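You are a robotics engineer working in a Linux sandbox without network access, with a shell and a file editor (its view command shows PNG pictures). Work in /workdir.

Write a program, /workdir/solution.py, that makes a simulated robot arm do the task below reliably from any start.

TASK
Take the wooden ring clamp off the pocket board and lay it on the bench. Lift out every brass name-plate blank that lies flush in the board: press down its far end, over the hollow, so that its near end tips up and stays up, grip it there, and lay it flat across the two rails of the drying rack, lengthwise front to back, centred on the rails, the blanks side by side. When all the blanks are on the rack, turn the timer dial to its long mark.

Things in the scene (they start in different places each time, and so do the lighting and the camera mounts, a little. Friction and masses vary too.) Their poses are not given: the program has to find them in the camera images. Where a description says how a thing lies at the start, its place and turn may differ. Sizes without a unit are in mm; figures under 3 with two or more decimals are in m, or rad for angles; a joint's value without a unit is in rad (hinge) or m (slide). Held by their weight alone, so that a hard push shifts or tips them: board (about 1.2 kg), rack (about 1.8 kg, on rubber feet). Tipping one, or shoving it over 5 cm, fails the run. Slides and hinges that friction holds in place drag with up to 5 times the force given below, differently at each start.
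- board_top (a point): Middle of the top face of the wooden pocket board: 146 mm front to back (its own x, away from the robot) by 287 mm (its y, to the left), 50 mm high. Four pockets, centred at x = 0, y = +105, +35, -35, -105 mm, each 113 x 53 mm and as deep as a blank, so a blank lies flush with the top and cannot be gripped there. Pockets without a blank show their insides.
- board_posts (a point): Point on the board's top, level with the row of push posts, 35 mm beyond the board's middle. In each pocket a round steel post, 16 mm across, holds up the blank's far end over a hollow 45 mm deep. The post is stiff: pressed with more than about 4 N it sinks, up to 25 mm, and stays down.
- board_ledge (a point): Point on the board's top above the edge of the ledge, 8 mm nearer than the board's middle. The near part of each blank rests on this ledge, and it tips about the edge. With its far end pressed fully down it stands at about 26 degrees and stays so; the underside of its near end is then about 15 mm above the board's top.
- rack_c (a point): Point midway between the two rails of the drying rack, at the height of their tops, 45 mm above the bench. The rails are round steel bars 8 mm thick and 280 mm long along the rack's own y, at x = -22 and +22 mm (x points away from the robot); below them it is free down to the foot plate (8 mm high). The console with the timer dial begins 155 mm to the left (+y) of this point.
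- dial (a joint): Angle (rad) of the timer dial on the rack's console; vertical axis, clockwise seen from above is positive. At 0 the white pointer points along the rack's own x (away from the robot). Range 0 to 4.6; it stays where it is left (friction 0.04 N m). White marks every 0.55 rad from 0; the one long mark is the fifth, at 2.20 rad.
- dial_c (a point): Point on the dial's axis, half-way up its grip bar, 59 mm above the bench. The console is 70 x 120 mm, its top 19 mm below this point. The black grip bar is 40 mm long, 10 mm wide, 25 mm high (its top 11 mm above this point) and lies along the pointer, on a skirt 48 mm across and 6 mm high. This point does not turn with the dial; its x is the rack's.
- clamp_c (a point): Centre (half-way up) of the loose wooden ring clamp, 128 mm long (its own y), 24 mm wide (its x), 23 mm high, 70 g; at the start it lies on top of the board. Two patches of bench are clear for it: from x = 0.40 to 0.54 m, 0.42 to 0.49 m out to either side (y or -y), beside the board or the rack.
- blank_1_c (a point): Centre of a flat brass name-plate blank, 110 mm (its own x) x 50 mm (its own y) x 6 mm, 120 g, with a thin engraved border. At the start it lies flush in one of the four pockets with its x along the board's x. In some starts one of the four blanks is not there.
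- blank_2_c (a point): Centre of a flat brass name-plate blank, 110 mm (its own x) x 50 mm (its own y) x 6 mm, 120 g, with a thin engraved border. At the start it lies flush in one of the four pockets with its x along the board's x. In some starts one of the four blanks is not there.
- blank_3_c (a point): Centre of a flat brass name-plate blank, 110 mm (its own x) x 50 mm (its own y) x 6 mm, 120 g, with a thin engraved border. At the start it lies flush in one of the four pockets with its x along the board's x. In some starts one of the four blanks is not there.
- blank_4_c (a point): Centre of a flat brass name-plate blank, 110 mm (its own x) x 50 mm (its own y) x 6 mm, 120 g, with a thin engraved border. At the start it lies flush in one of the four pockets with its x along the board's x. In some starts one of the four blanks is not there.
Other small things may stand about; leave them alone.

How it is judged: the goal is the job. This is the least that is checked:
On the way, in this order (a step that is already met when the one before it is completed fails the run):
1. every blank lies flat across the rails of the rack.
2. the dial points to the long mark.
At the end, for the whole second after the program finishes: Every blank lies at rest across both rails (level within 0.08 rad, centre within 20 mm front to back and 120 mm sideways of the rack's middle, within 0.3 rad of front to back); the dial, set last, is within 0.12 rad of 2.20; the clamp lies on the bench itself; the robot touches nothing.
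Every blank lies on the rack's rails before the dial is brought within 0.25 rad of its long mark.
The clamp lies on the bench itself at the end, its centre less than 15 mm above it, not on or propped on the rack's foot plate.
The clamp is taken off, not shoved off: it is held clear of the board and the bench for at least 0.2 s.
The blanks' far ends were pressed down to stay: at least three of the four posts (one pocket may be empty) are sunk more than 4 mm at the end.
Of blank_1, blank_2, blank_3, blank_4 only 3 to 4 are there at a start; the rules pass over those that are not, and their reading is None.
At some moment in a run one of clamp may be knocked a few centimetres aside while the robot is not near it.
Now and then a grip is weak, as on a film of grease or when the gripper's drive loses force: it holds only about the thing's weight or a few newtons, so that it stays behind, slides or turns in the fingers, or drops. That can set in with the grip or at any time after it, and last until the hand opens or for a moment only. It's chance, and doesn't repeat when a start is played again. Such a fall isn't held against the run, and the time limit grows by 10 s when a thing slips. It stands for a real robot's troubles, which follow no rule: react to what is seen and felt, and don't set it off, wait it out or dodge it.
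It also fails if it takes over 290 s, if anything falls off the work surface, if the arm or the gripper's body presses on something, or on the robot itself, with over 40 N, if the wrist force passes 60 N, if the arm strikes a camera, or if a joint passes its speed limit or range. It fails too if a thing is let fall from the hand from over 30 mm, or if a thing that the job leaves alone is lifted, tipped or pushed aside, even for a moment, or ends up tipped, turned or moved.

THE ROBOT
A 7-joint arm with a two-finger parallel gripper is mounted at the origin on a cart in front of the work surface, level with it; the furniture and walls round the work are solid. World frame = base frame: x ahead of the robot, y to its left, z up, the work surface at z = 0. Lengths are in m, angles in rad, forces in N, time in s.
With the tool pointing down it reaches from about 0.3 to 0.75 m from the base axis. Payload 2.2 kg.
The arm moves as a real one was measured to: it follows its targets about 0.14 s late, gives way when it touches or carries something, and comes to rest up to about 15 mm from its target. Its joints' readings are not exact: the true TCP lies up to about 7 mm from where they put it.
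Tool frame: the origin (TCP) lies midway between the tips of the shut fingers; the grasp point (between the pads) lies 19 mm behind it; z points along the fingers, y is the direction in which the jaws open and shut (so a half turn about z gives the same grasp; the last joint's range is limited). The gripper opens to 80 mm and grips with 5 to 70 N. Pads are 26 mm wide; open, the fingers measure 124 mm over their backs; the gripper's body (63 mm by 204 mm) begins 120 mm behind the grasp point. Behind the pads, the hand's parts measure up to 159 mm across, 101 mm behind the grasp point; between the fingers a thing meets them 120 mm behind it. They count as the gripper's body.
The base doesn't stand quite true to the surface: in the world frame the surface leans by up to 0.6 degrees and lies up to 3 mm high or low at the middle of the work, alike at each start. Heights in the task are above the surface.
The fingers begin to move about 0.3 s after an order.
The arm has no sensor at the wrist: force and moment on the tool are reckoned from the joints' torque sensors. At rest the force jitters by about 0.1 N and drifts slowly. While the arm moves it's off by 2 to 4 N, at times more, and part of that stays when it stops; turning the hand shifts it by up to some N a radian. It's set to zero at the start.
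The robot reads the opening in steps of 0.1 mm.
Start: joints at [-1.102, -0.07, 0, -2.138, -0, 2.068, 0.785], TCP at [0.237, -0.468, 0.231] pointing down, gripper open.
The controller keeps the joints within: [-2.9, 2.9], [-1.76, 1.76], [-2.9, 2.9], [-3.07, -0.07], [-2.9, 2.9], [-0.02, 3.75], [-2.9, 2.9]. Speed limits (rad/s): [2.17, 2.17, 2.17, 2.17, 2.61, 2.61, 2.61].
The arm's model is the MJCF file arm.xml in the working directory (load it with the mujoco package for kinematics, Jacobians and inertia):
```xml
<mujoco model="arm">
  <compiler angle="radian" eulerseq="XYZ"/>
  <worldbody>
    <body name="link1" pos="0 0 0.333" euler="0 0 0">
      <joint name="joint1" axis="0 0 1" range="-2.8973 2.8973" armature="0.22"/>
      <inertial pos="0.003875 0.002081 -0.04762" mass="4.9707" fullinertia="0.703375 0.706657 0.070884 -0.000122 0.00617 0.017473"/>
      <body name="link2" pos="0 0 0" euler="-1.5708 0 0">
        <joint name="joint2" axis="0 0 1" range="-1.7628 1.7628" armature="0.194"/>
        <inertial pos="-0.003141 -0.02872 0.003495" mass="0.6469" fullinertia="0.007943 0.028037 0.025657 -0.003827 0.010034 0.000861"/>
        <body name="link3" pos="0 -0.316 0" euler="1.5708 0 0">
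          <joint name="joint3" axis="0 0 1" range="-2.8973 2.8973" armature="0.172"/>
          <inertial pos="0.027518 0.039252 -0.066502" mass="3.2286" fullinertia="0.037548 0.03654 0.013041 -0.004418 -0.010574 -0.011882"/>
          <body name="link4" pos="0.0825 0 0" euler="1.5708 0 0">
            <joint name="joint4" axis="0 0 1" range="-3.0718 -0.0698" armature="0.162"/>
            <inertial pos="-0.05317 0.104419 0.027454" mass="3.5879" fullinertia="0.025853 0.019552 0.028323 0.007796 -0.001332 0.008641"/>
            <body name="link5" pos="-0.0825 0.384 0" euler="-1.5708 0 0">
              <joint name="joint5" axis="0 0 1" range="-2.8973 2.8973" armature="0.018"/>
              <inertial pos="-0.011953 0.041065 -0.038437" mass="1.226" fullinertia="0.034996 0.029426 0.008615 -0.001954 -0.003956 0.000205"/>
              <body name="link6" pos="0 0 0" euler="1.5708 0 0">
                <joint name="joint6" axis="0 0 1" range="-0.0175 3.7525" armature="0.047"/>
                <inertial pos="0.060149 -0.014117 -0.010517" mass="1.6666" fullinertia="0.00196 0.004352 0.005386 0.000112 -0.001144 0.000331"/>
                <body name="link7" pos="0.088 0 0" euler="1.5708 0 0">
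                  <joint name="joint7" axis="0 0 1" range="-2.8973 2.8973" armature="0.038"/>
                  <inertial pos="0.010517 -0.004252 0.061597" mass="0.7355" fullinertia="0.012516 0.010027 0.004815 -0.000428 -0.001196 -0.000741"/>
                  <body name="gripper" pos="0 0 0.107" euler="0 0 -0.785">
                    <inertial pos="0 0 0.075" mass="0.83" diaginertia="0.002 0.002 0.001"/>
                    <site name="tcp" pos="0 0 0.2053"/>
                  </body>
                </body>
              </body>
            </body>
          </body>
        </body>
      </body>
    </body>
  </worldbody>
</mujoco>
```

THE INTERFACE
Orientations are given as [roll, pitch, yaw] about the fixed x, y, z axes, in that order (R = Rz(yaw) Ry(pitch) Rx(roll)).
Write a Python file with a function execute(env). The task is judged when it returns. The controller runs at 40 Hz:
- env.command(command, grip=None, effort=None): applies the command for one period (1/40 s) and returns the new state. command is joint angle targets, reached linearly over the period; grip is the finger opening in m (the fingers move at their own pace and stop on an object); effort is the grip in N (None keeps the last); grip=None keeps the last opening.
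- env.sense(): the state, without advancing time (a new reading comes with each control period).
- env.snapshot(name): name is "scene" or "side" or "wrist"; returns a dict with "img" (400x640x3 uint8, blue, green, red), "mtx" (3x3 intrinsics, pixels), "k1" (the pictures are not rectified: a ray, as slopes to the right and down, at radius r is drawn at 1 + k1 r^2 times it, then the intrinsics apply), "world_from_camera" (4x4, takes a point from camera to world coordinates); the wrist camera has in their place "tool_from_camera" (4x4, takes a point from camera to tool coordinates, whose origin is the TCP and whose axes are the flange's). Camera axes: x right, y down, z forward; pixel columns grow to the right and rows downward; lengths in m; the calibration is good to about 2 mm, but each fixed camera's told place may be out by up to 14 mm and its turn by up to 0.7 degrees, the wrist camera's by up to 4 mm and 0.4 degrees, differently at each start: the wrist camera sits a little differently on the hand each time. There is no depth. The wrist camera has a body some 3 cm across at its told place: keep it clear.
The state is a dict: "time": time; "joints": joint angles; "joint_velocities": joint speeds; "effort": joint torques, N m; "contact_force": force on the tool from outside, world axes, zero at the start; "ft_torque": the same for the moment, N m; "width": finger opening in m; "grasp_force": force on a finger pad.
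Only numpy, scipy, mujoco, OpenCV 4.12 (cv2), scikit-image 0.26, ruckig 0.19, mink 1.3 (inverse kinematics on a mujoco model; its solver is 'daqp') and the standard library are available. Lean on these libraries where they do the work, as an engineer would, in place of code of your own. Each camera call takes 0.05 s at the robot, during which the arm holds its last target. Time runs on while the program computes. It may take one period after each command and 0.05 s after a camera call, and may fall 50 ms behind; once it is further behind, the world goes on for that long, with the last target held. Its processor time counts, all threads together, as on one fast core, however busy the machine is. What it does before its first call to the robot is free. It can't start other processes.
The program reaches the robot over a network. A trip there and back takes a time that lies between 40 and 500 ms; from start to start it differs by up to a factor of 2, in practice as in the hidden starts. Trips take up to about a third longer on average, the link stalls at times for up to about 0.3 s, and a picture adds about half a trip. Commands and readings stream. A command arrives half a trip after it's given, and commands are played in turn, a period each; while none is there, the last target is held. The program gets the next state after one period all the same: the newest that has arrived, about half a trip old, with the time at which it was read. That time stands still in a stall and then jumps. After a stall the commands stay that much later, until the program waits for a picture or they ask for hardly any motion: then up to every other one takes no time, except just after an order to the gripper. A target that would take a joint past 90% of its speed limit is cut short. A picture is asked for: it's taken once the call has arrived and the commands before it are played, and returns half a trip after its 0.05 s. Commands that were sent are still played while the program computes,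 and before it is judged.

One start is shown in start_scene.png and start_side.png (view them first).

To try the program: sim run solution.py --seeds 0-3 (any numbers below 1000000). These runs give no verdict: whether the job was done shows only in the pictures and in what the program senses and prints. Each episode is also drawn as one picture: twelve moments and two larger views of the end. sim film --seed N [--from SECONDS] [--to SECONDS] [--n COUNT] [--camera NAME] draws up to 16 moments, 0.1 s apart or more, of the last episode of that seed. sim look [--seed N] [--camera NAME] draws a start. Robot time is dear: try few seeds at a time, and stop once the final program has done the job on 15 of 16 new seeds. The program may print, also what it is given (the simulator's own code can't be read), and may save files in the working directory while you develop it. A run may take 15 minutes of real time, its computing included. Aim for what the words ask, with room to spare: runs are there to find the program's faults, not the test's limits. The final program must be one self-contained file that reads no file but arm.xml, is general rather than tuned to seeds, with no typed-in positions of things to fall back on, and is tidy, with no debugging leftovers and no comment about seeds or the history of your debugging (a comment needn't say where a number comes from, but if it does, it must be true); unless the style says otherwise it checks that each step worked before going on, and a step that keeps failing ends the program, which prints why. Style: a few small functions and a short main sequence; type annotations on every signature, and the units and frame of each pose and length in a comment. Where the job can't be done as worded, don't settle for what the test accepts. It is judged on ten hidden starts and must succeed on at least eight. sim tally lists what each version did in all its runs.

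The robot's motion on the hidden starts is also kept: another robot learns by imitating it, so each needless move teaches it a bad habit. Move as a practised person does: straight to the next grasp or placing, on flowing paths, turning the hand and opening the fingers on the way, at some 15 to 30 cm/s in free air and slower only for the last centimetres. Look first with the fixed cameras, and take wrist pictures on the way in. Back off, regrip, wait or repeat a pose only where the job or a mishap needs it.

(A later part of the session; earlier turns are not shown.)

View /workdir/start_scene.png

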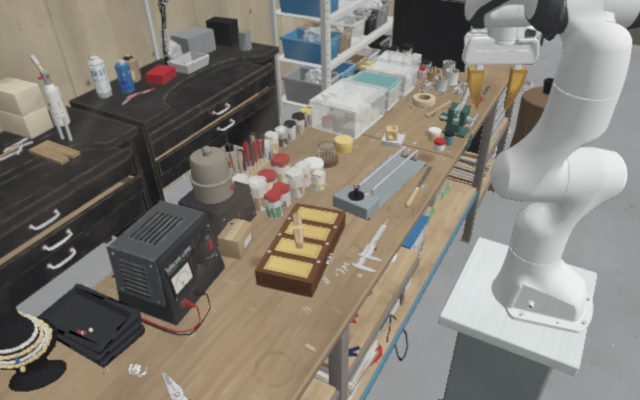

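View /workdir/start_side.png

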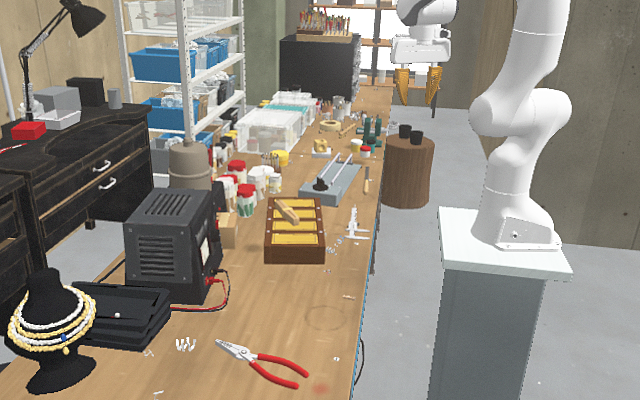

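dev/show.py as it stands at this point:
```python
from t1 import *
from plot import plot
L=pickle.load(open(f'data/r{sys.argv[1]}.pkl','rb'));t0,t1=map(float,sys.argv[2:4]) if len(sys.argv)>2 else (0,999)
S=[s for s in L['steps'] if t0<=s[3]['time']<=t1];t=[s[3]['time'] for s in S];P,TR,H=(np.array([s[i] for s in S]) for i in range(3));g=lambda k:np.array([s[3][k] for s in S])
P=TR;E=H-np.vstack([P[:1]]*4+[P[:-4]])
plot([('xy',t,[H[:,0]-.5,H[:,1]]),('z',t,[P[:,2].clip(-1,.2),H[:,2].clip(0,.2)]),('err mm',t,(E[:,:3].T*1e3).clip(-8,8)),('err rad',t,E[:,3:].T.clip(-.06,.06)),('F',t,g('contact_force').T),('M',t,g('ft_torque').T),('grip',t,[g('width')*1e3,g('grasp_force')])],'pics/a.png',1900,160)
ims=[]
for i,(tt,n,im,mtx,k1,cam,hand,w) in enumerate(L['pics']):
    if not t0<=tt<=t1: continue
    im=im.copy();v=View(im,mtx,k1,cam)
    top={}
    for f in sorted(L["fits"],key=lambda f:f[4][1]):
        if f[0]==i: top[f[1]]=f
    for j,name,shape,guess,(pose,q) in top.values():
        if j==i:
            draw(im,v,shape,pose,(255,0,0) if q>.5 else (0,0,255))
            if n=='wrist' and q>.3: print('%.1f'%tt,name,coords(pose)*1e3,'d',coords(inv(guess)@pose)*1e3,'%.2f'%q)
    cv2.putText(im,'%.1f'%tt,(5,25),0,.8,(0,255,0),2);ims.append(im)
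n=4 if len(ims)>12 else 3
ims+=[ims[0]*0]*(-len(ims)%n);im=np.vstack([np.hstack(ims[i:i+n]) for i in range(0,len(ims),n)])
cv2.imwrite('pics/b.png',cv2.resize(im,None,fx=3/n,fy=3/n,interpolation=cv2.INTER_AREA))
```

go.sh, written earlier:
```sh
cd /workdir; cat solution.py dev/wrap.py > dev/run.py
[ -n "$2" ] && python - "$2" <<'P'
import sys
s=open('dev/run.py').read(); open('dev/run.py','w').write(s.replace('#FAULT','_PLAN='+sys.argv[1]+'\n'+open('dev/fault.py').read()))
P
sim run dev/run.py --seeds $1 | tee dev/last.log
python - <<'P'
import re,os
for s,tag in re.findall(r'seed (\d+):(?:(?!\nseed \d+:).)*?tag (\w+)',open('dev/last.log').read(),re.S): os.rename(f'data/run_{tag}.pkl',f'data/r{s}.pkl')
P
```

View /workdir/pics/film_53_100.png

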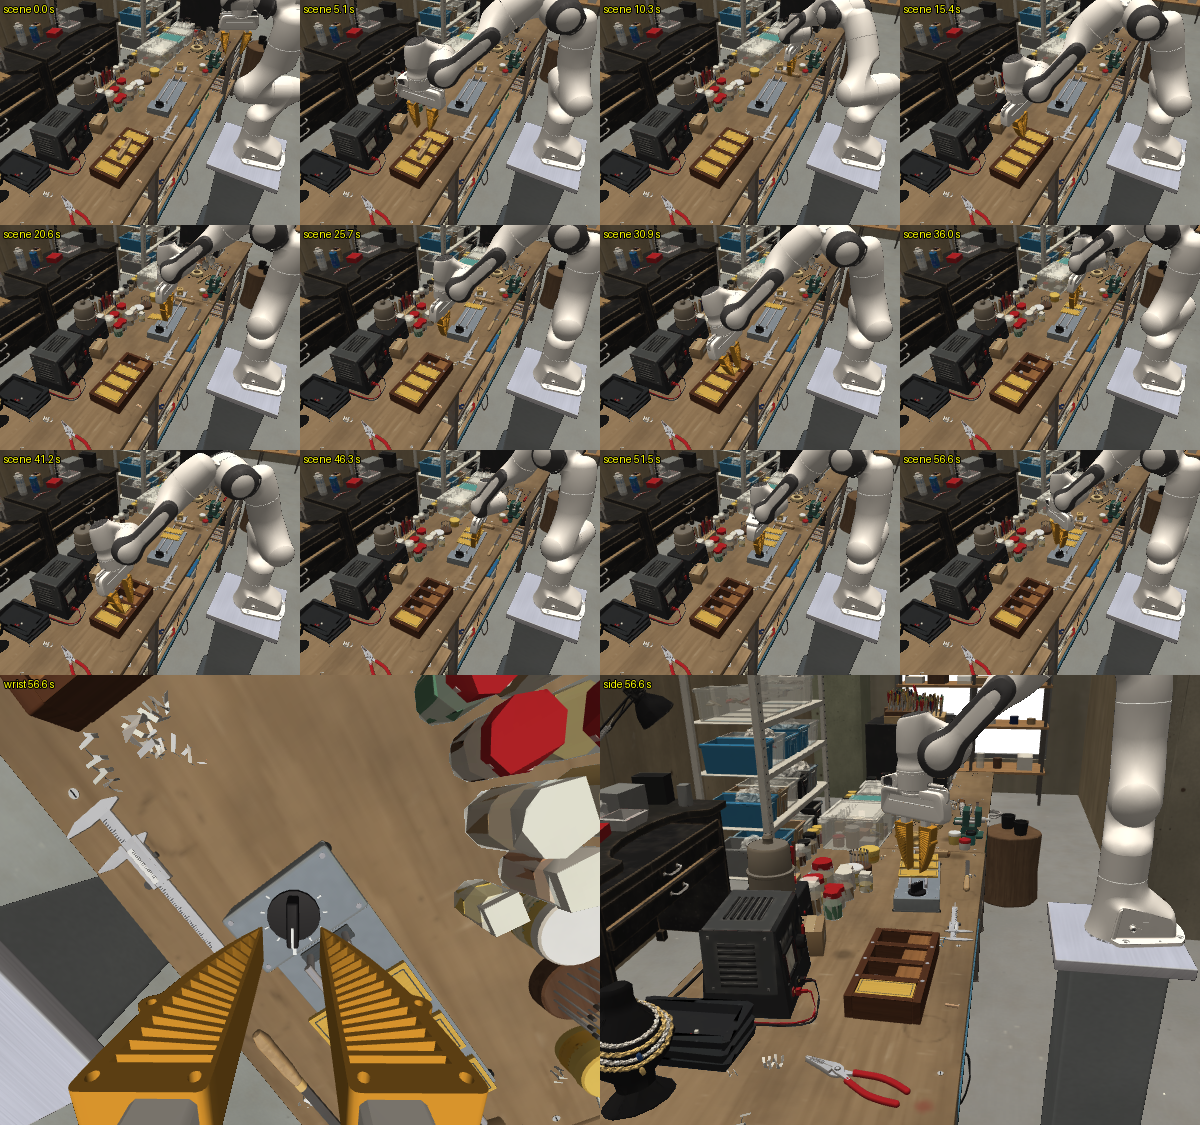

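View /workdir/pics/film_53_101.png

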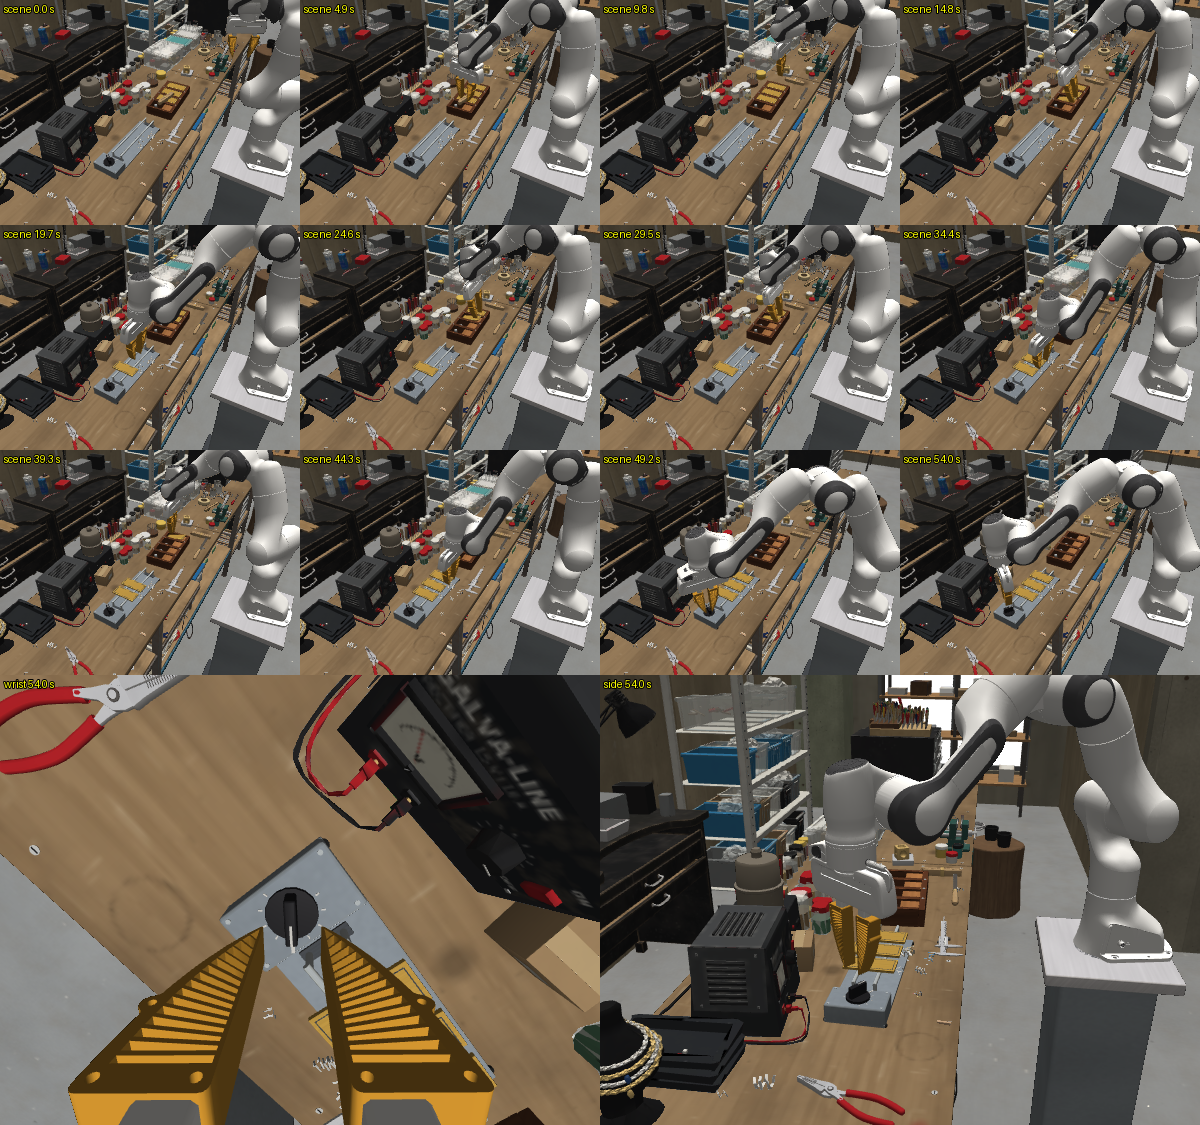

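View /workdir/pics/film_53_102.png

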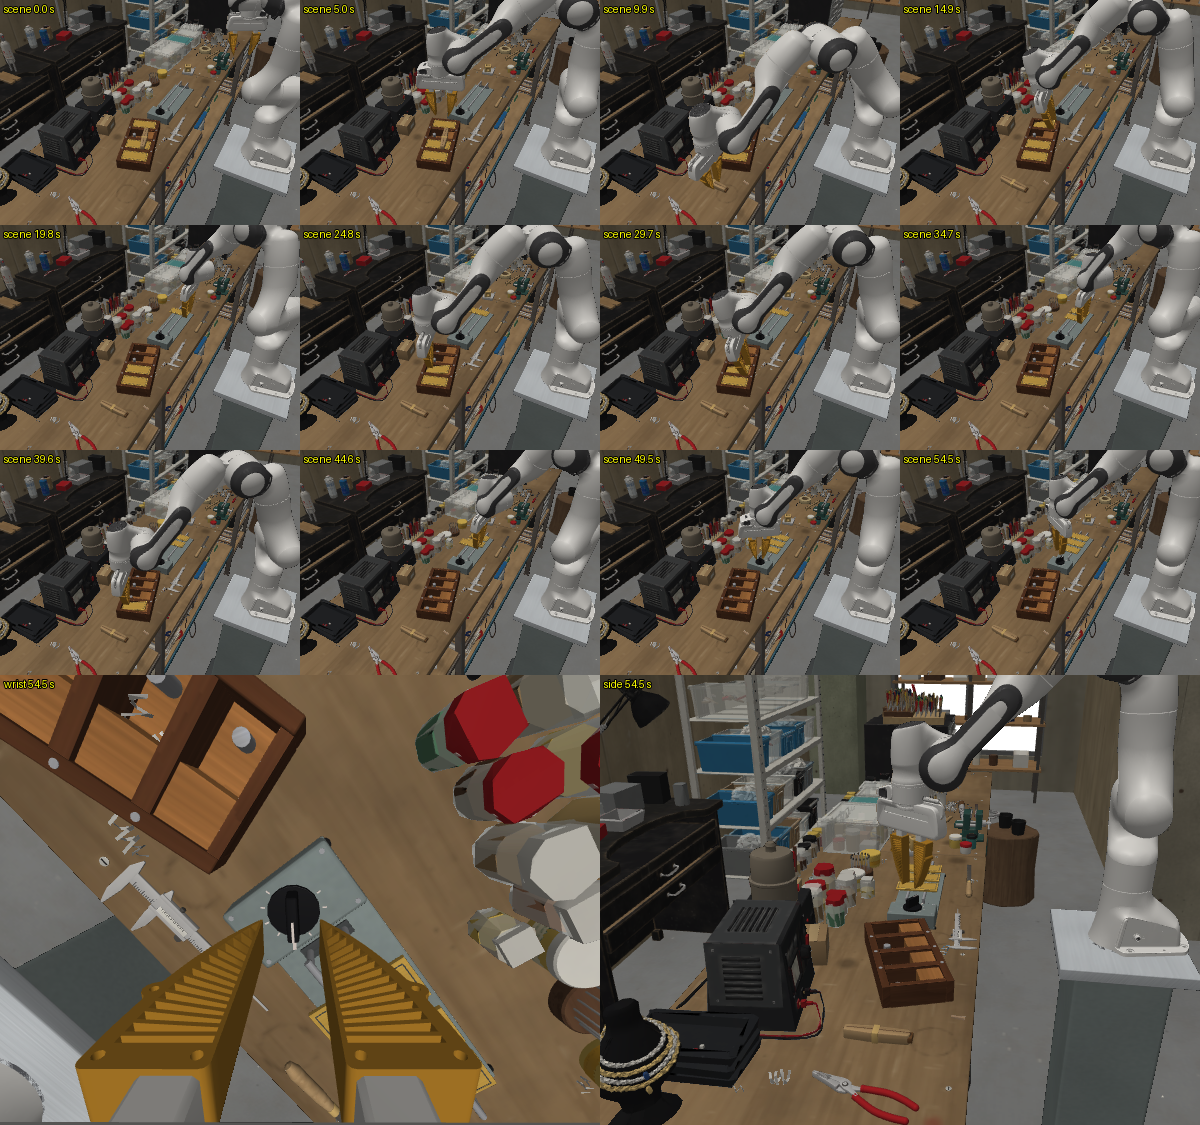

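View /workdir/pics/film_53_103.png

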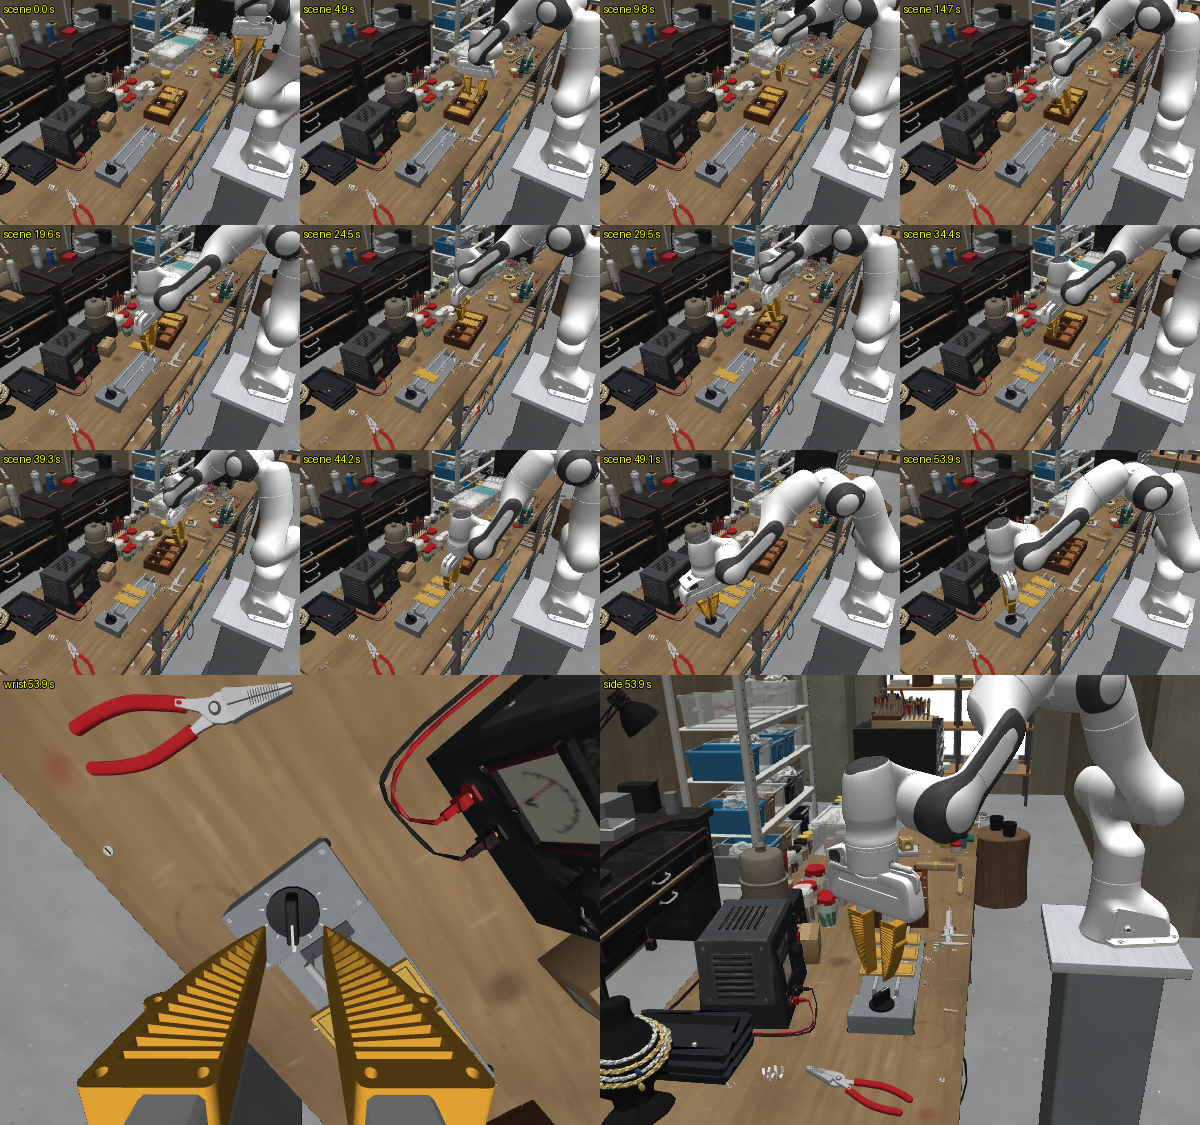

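```bash
cd /workdir && bash dev/go.sh 100 && python dev/show.py 100 0 16
```

View /workdir/pics/b.png

```text
seed 100: ran (91.51 s, 4.43 s of it while the program computed)
  peaks (forces smoothed over 0.04 s; joint_speed as a share of its limit): {'wrist_N': 26.36, 'joint_speed': 0.84}
  printed:
    0.5 survey (array([489.5, 297.7, -22.8]), array([ 513.7, -260.6,   97.5]))
    11.1 remove_clamp (4, array([ 471.6, -475.2,    6. ]))
    23.1 lay True [ 1.   1.1  0.7 -2.   8.   2.9]
    34.4 lay True [ 0.4  1.1  0.4  0.8  3.  -0.3]
    45.6 lay True [-0.   1.   0.5 -5.8  8.6  1. ]
    57.0 lay False [ -3.8   6.4   2.4  -1.5 107.7  -9.7]
    57 s: the blank is not where it should be; looking for it
    59.8 look_for ('blank', array([ 474.5, -105.6,    8.8, 1555.2, -226.2,   97.1]), np.float64(0.97))
    59.8 slide_clear (False, array([544.6, -96. , 180. ]))
    64 s: the blank is not where it should be; looking for it
    65.7 look_for ('blank', array([  475.1,  -113.6,     1. , -1563.9,   393.2,    80.6]), np.float64(0.96))
    65.7 slide_clear (False, array([523.6, -95.2, 150. ]))
    69 s: the blank is not where it should be; looking for it
    74.7 look_for ('blank', array([ 429.7, -183.6,   26.9,  -17.8, -456.2,  111.9]), np.float64(1.0))
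    80.6 lay False [-11.7   0.1   0.5   2.2  54.9  87.6]
    81 s: the blank is not where it should be; looking for it
    82.0 look_for ('blank', array([ 487. , -110.8,   46.9, 1518.5, -413. ,  112. ]), np.float64(0.85))
    82.0 slide_clear (False, array([500. , -90.5, 150. ]))
    84 s: the blank is not where it should be; looking for it
    Stopped: the blank cannot be found
    tag efcab601
seed 100 drawn, picture: /workdir/pics/film_54_100.png
1 run
0.5 grey [ 513.7 -260.6   48.3   -0.1   -1.2   97.5] d [-8.8 23.3  3.2 -0.1 -1.2 -6.7] 0.68
4.8 dark_wood [486.8 308.1  50.3  -3.4  -1.4 -24.3] d [-3.  25.3  0.9 -3.4 -1.4 -1.4] 0.89
4.8 pale_wood [ 481.9  298.7   61.8   -0.9    3.5 1676.4] d [-0.9 -0.2  0.   0.   0.  -0.2] 0.75
15.0 dark_wood [485.6 308.9  50.7   3.7  -7.4 -26.8] d [-1.2 15.7  0.5  3.7 -7.4 -2.6] 0.84
```

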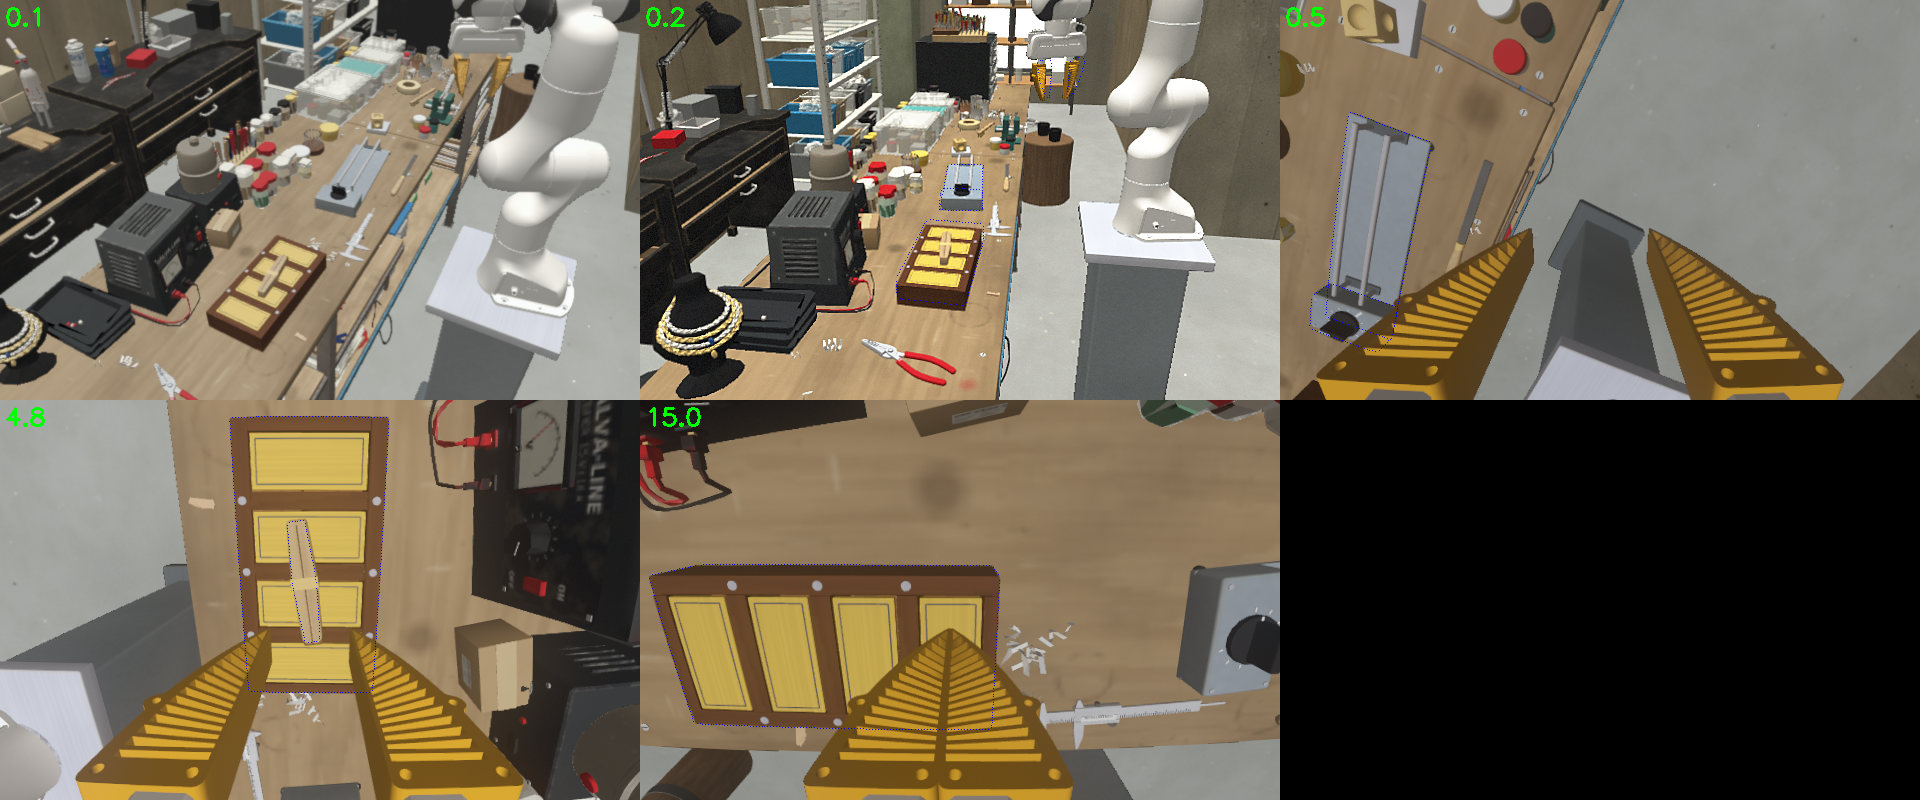

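```bash
cd /workdir && python dev/show.py 100 47 92; sim film --seed 100 --from 54.5 --to 58.5 --n 16 --camera wrist; cat dev/t8.py; cat dev/show.py
```

View /workdir/pics/b.png

View /workdir/pics/a.png

```text
48.8 dark_wood [483.3 309.4  50.4  -2.6  -8.2 -21.7] d [ -0.9 -14.6  -1.   -2.6  -8.2   1.3] 0.85
55.4 brass [498.1 -98.1  95.4   1.4 -58.5  96.3] d [  0.4   0.2   1.4   0.  -62.    3.4] 0.95
57.0 brass [ 504.3 -167.    48.6   -0.7   -0.2   83.8] d [ -0.5   0.5  -1.2   0.    0.  244.1] 0.85
58.2 brass [ 504.1 -165.9   49.6   -0.    -0.2   86. ] d [-0.2  2.7 -0.2  0.   0.  -3.7] 0.97
58.2 dark_wood [487.2 309.2  48.8   0.2  -1.1 -14.5] d [  3.9 -15.1  -1.6   0.2  -1.1   7.2] 0.74
58.2 grey [ 507.5 -202.5   46.8   -0.    -0.2   89.7] d [-0.3 -1.  -0.1 -0.  -0.2 -0. ] 0.31
59.8 brass [ 474.5 -105.6    8.8 1555.2 -226.2   97.1] d [   0.9    7.9   10.2  845.4 -435.3 -169.1] 0.97
59.8 grey [ 506.7 -203.2   46.3   -0.5   -0.4   89.3] d [-0.9 -0.6 -0.5 -0.5 -0.4 -0.3] 0.39
59.8 dark_wood [487.2 310.1  47.6  -0.4  -1.1 -22.7] d [  0.  -14.1  -1.2  -0.4  -1.1  -8.2] 0.94
65.7 brass [  475.1  -113.6     1.  -1563.9   393.2    80.6] d [   2.5   -4.9    3.5 -793.   561.3  -44. ] 0.96
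65.7 dark_wood [487.3 309.8  48.1  -0.5  -1.3 -19.9] d [  0.1 -15.3   0.6  -0.5  -1.3   2.8] 0.83
65.7 grey [ 506.7 -204.4   45.4   -0.3   -0.6   89.3] d [-0.1 -1.2 -0.9 -0.3 -0.6 -0.1] 0.39
71.2 brass [  399.9  -189.2    -8.3 -1126.5 -1066.2  -548.1] d [ -13.    -8.3   13.7 -949.  -377.2  132.9] 0.57
71.2 dark_wood [487.9 306.   51.8  -1.   -0.3 -11. ] d [ 0.6 11.2  3.7 -1.  -0.3  8.9] 0.54
72.7 brass [ 439.7 -168.5   59.8   20.5  107.1 1718.9] d [  -1.4   -0.3   -0.3    0.  -142.    82.1] 0.39
72.7 grey [ 506.3 -199.6   45.5    0.3   -0.    89.3] d [ 0.1  4.8  0.1  0.3 -0.   0. ] 0.37
72.7 dark_wood [490.4 306.7  51.5  -0.2  -1.5 -28.6] d [  2.5 -14.2  -0.4  -0.2  -1.5 -17.7] 0.75
74.7 brass [ 429.7 -183.6   26.9  -17.8 -456.2  111.9] d [ -2.8   1.    7.9  46.  241.   89.1] 1.00
74.7 dark_wood [488.  305.9  51.6  -0.    0.1 -16.3] d [-2.4 14.1  0.2 -0.   0.1 12.4] 0.40
74.7 grey [ 507.3 -197.1   46.8    0.    -0.6   90.7] d [ 1.2  2.4  1.3  0.  -0.6  1.4] 0.41
79.2 brass [494.6 -95.5  91.1  13.5   4.9 102.4] d [-3.9  0.  -1.2 12.3  5.5  8.6] 0.79
79.2 grey [ 505.1 -192.3   46.2    0.    -1.3   88.6] d [-1.7  5.  -0.6  0.  -1.3 -2.1] 0.40
82.0 brass [ 505.  -165.7   48.5   -0.3   -0.3   70.3] d [  1.8  -3.7  -0.3   0.    0.  -20.4] 0.94
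82.0 dark_wood [489.5 307.4  51.   -0.3  -1.7 -25.4] d [  1.5 -13.4  -0.7  -0.3  -1.7  -9.1] 0.77
82.0 grey [ 506.  -196.    45.8   -0.3   -0.3   90.7] d [ 0.5 -3.8 -0.4 -0.3 -0.3  2.1] 0.37
86.3 brass [ 507.2 -174.3   48.4   -0.4    0.1  149.2] d [  2.8 -10.   -0.3   0.    0.   57.7] 0.90
86.3 dark_wood [488.8 307.1  50.6  -0.2  -1.4 -19.3] d [-0.7 14.7 -0.4 -0.2 -1.4  6. ] 0.70
86.3 grey [ 506.6 -198.5   45.7   -0.4    0.1   91.5] d [ 0.5 -2.5 -0.1 -0.4  0.1  0.9] 0.32
87.8 dark_wood [486.8 309.7  47.1  -0.1  -1.6 -24.4] d [-2.1 47.5 -3.5 -0.1 -1.6 -5.1] 0.91
87.8 grey [ 505.8 -201.8   45.4   -0.6   -0.4   88.7] d [-1.1 -3.2 -0.3 -0.6 -0.4 -2.9] 0.41
89.7 brass [ 508.5 -174.3   49.4   -0.6   -0.3  152.3] d [ 5.1 -6.9  1.   0.   0.  63.7] 0.95
89.7 dark_wood [485.5 309.1  47.8   0.    1.   -6. ] d [-1.2 14.4  0.7  0.   1.  18.4] 0.46
picture: /workdir/pics/part_2_100.png
from t1 import *
import solution
_f=solution.fit;log=[]
def ff(*a): r=_f(*a);log.append(r);return r
solution.fit=ff
for s in range(24):
  for side in (0,):
    d=pickle.load(open(f'data/s{s}.pkl','rb'));log.clear()
    class E:
        sense=lambda s:d['s'];snapshot=lambda s,n:d['side' if side and n=='scene' else n]
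    t=time.time()
    try: b=survey(Arm(E()));print(s,coords(b.board)[[0,1,2,5]]*1e3,coords(b.rack)[[0,1,2,5]]*1e3,' '.join('%.2f'%r[1] for r in log),'t%.2f'%(time.time()-t))
    except StepFailed as e: print(s,side,e)
from t1 import *
from plot import plot
L=pickle.load(open(f'data/r{sys.argv[1]}.pkl','rb'));t0,t1=map(float,sys.argv[2:4]) if len(sys.argv)>2 else (0,999)
S=[s for s in L['steps'] if t0<=s[3]['time']<=t1];t=[s[3]['time'] for s in S];P,TR,H=(np.array([s[i] for s in S]) for i in range(3));g=lambda k:np.array([s[3][k] for s in S])
P=TR;E=H-np.vstack([P[:1]]*4+[P[:-4]])
plot([('xy',t,[H[:,0]-.5,H[:,1]]),('z',t,[P[:,2].clip(-1,.2),H[:,2].clip(0,.2)]),('err mm',t,(E[:,:3].T*1e3).clip(-8,8)),('err rad',t,E[:,3:].T.clip(-.06,.06)),('F',t,g('contact_force').T),('M',t,g('ft_torque').T),('grip',t,[g('width')*1e3,g('grasp_force')])],'pics/a.png',1900,160)
ims=[]
for i,(tt,n,im,mtx,k1,cam,hand,w) in enumerate(L['pics']):
    if not t0<=tt<=t1: continue
    im=im.copy();v=View(im,mtx,k1,cam)
    top={}
    for f in sorted(L["fits"],key=lambda f:f[4][1]):
        if f[0]==i: top[f[1]]=f
    for j,name,shape,guess,(pose,q) in top.values():
        if j==i:
            draw(im,v,shape,pose,(255,0,0) if q>.5 else (0,0,255))
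            if n=='wrist' and q>.3: print('%.1f'%tt,name,coords(pose)*1e3,'d',coords(inv(guess)@pose)*1e3,'%.2f'%q)
    cv2.putText(im,'%.1f'%tt,(5,25),0,.8,(0,255,0),2);ims.append(im)
n=4 if len(ims)>12 else 3
ims+=[ims[0]*0]*(-len(ims)%n);im=np.vstack([np.hstack(ims[i:i+n]) for i in range(0,len(ims),n)])
cv2.imwrite('pics/b.png',cv2.resize(im,None,fx=3/n,fy=3/n,interpolation=cv2.INTER_AREA))
```

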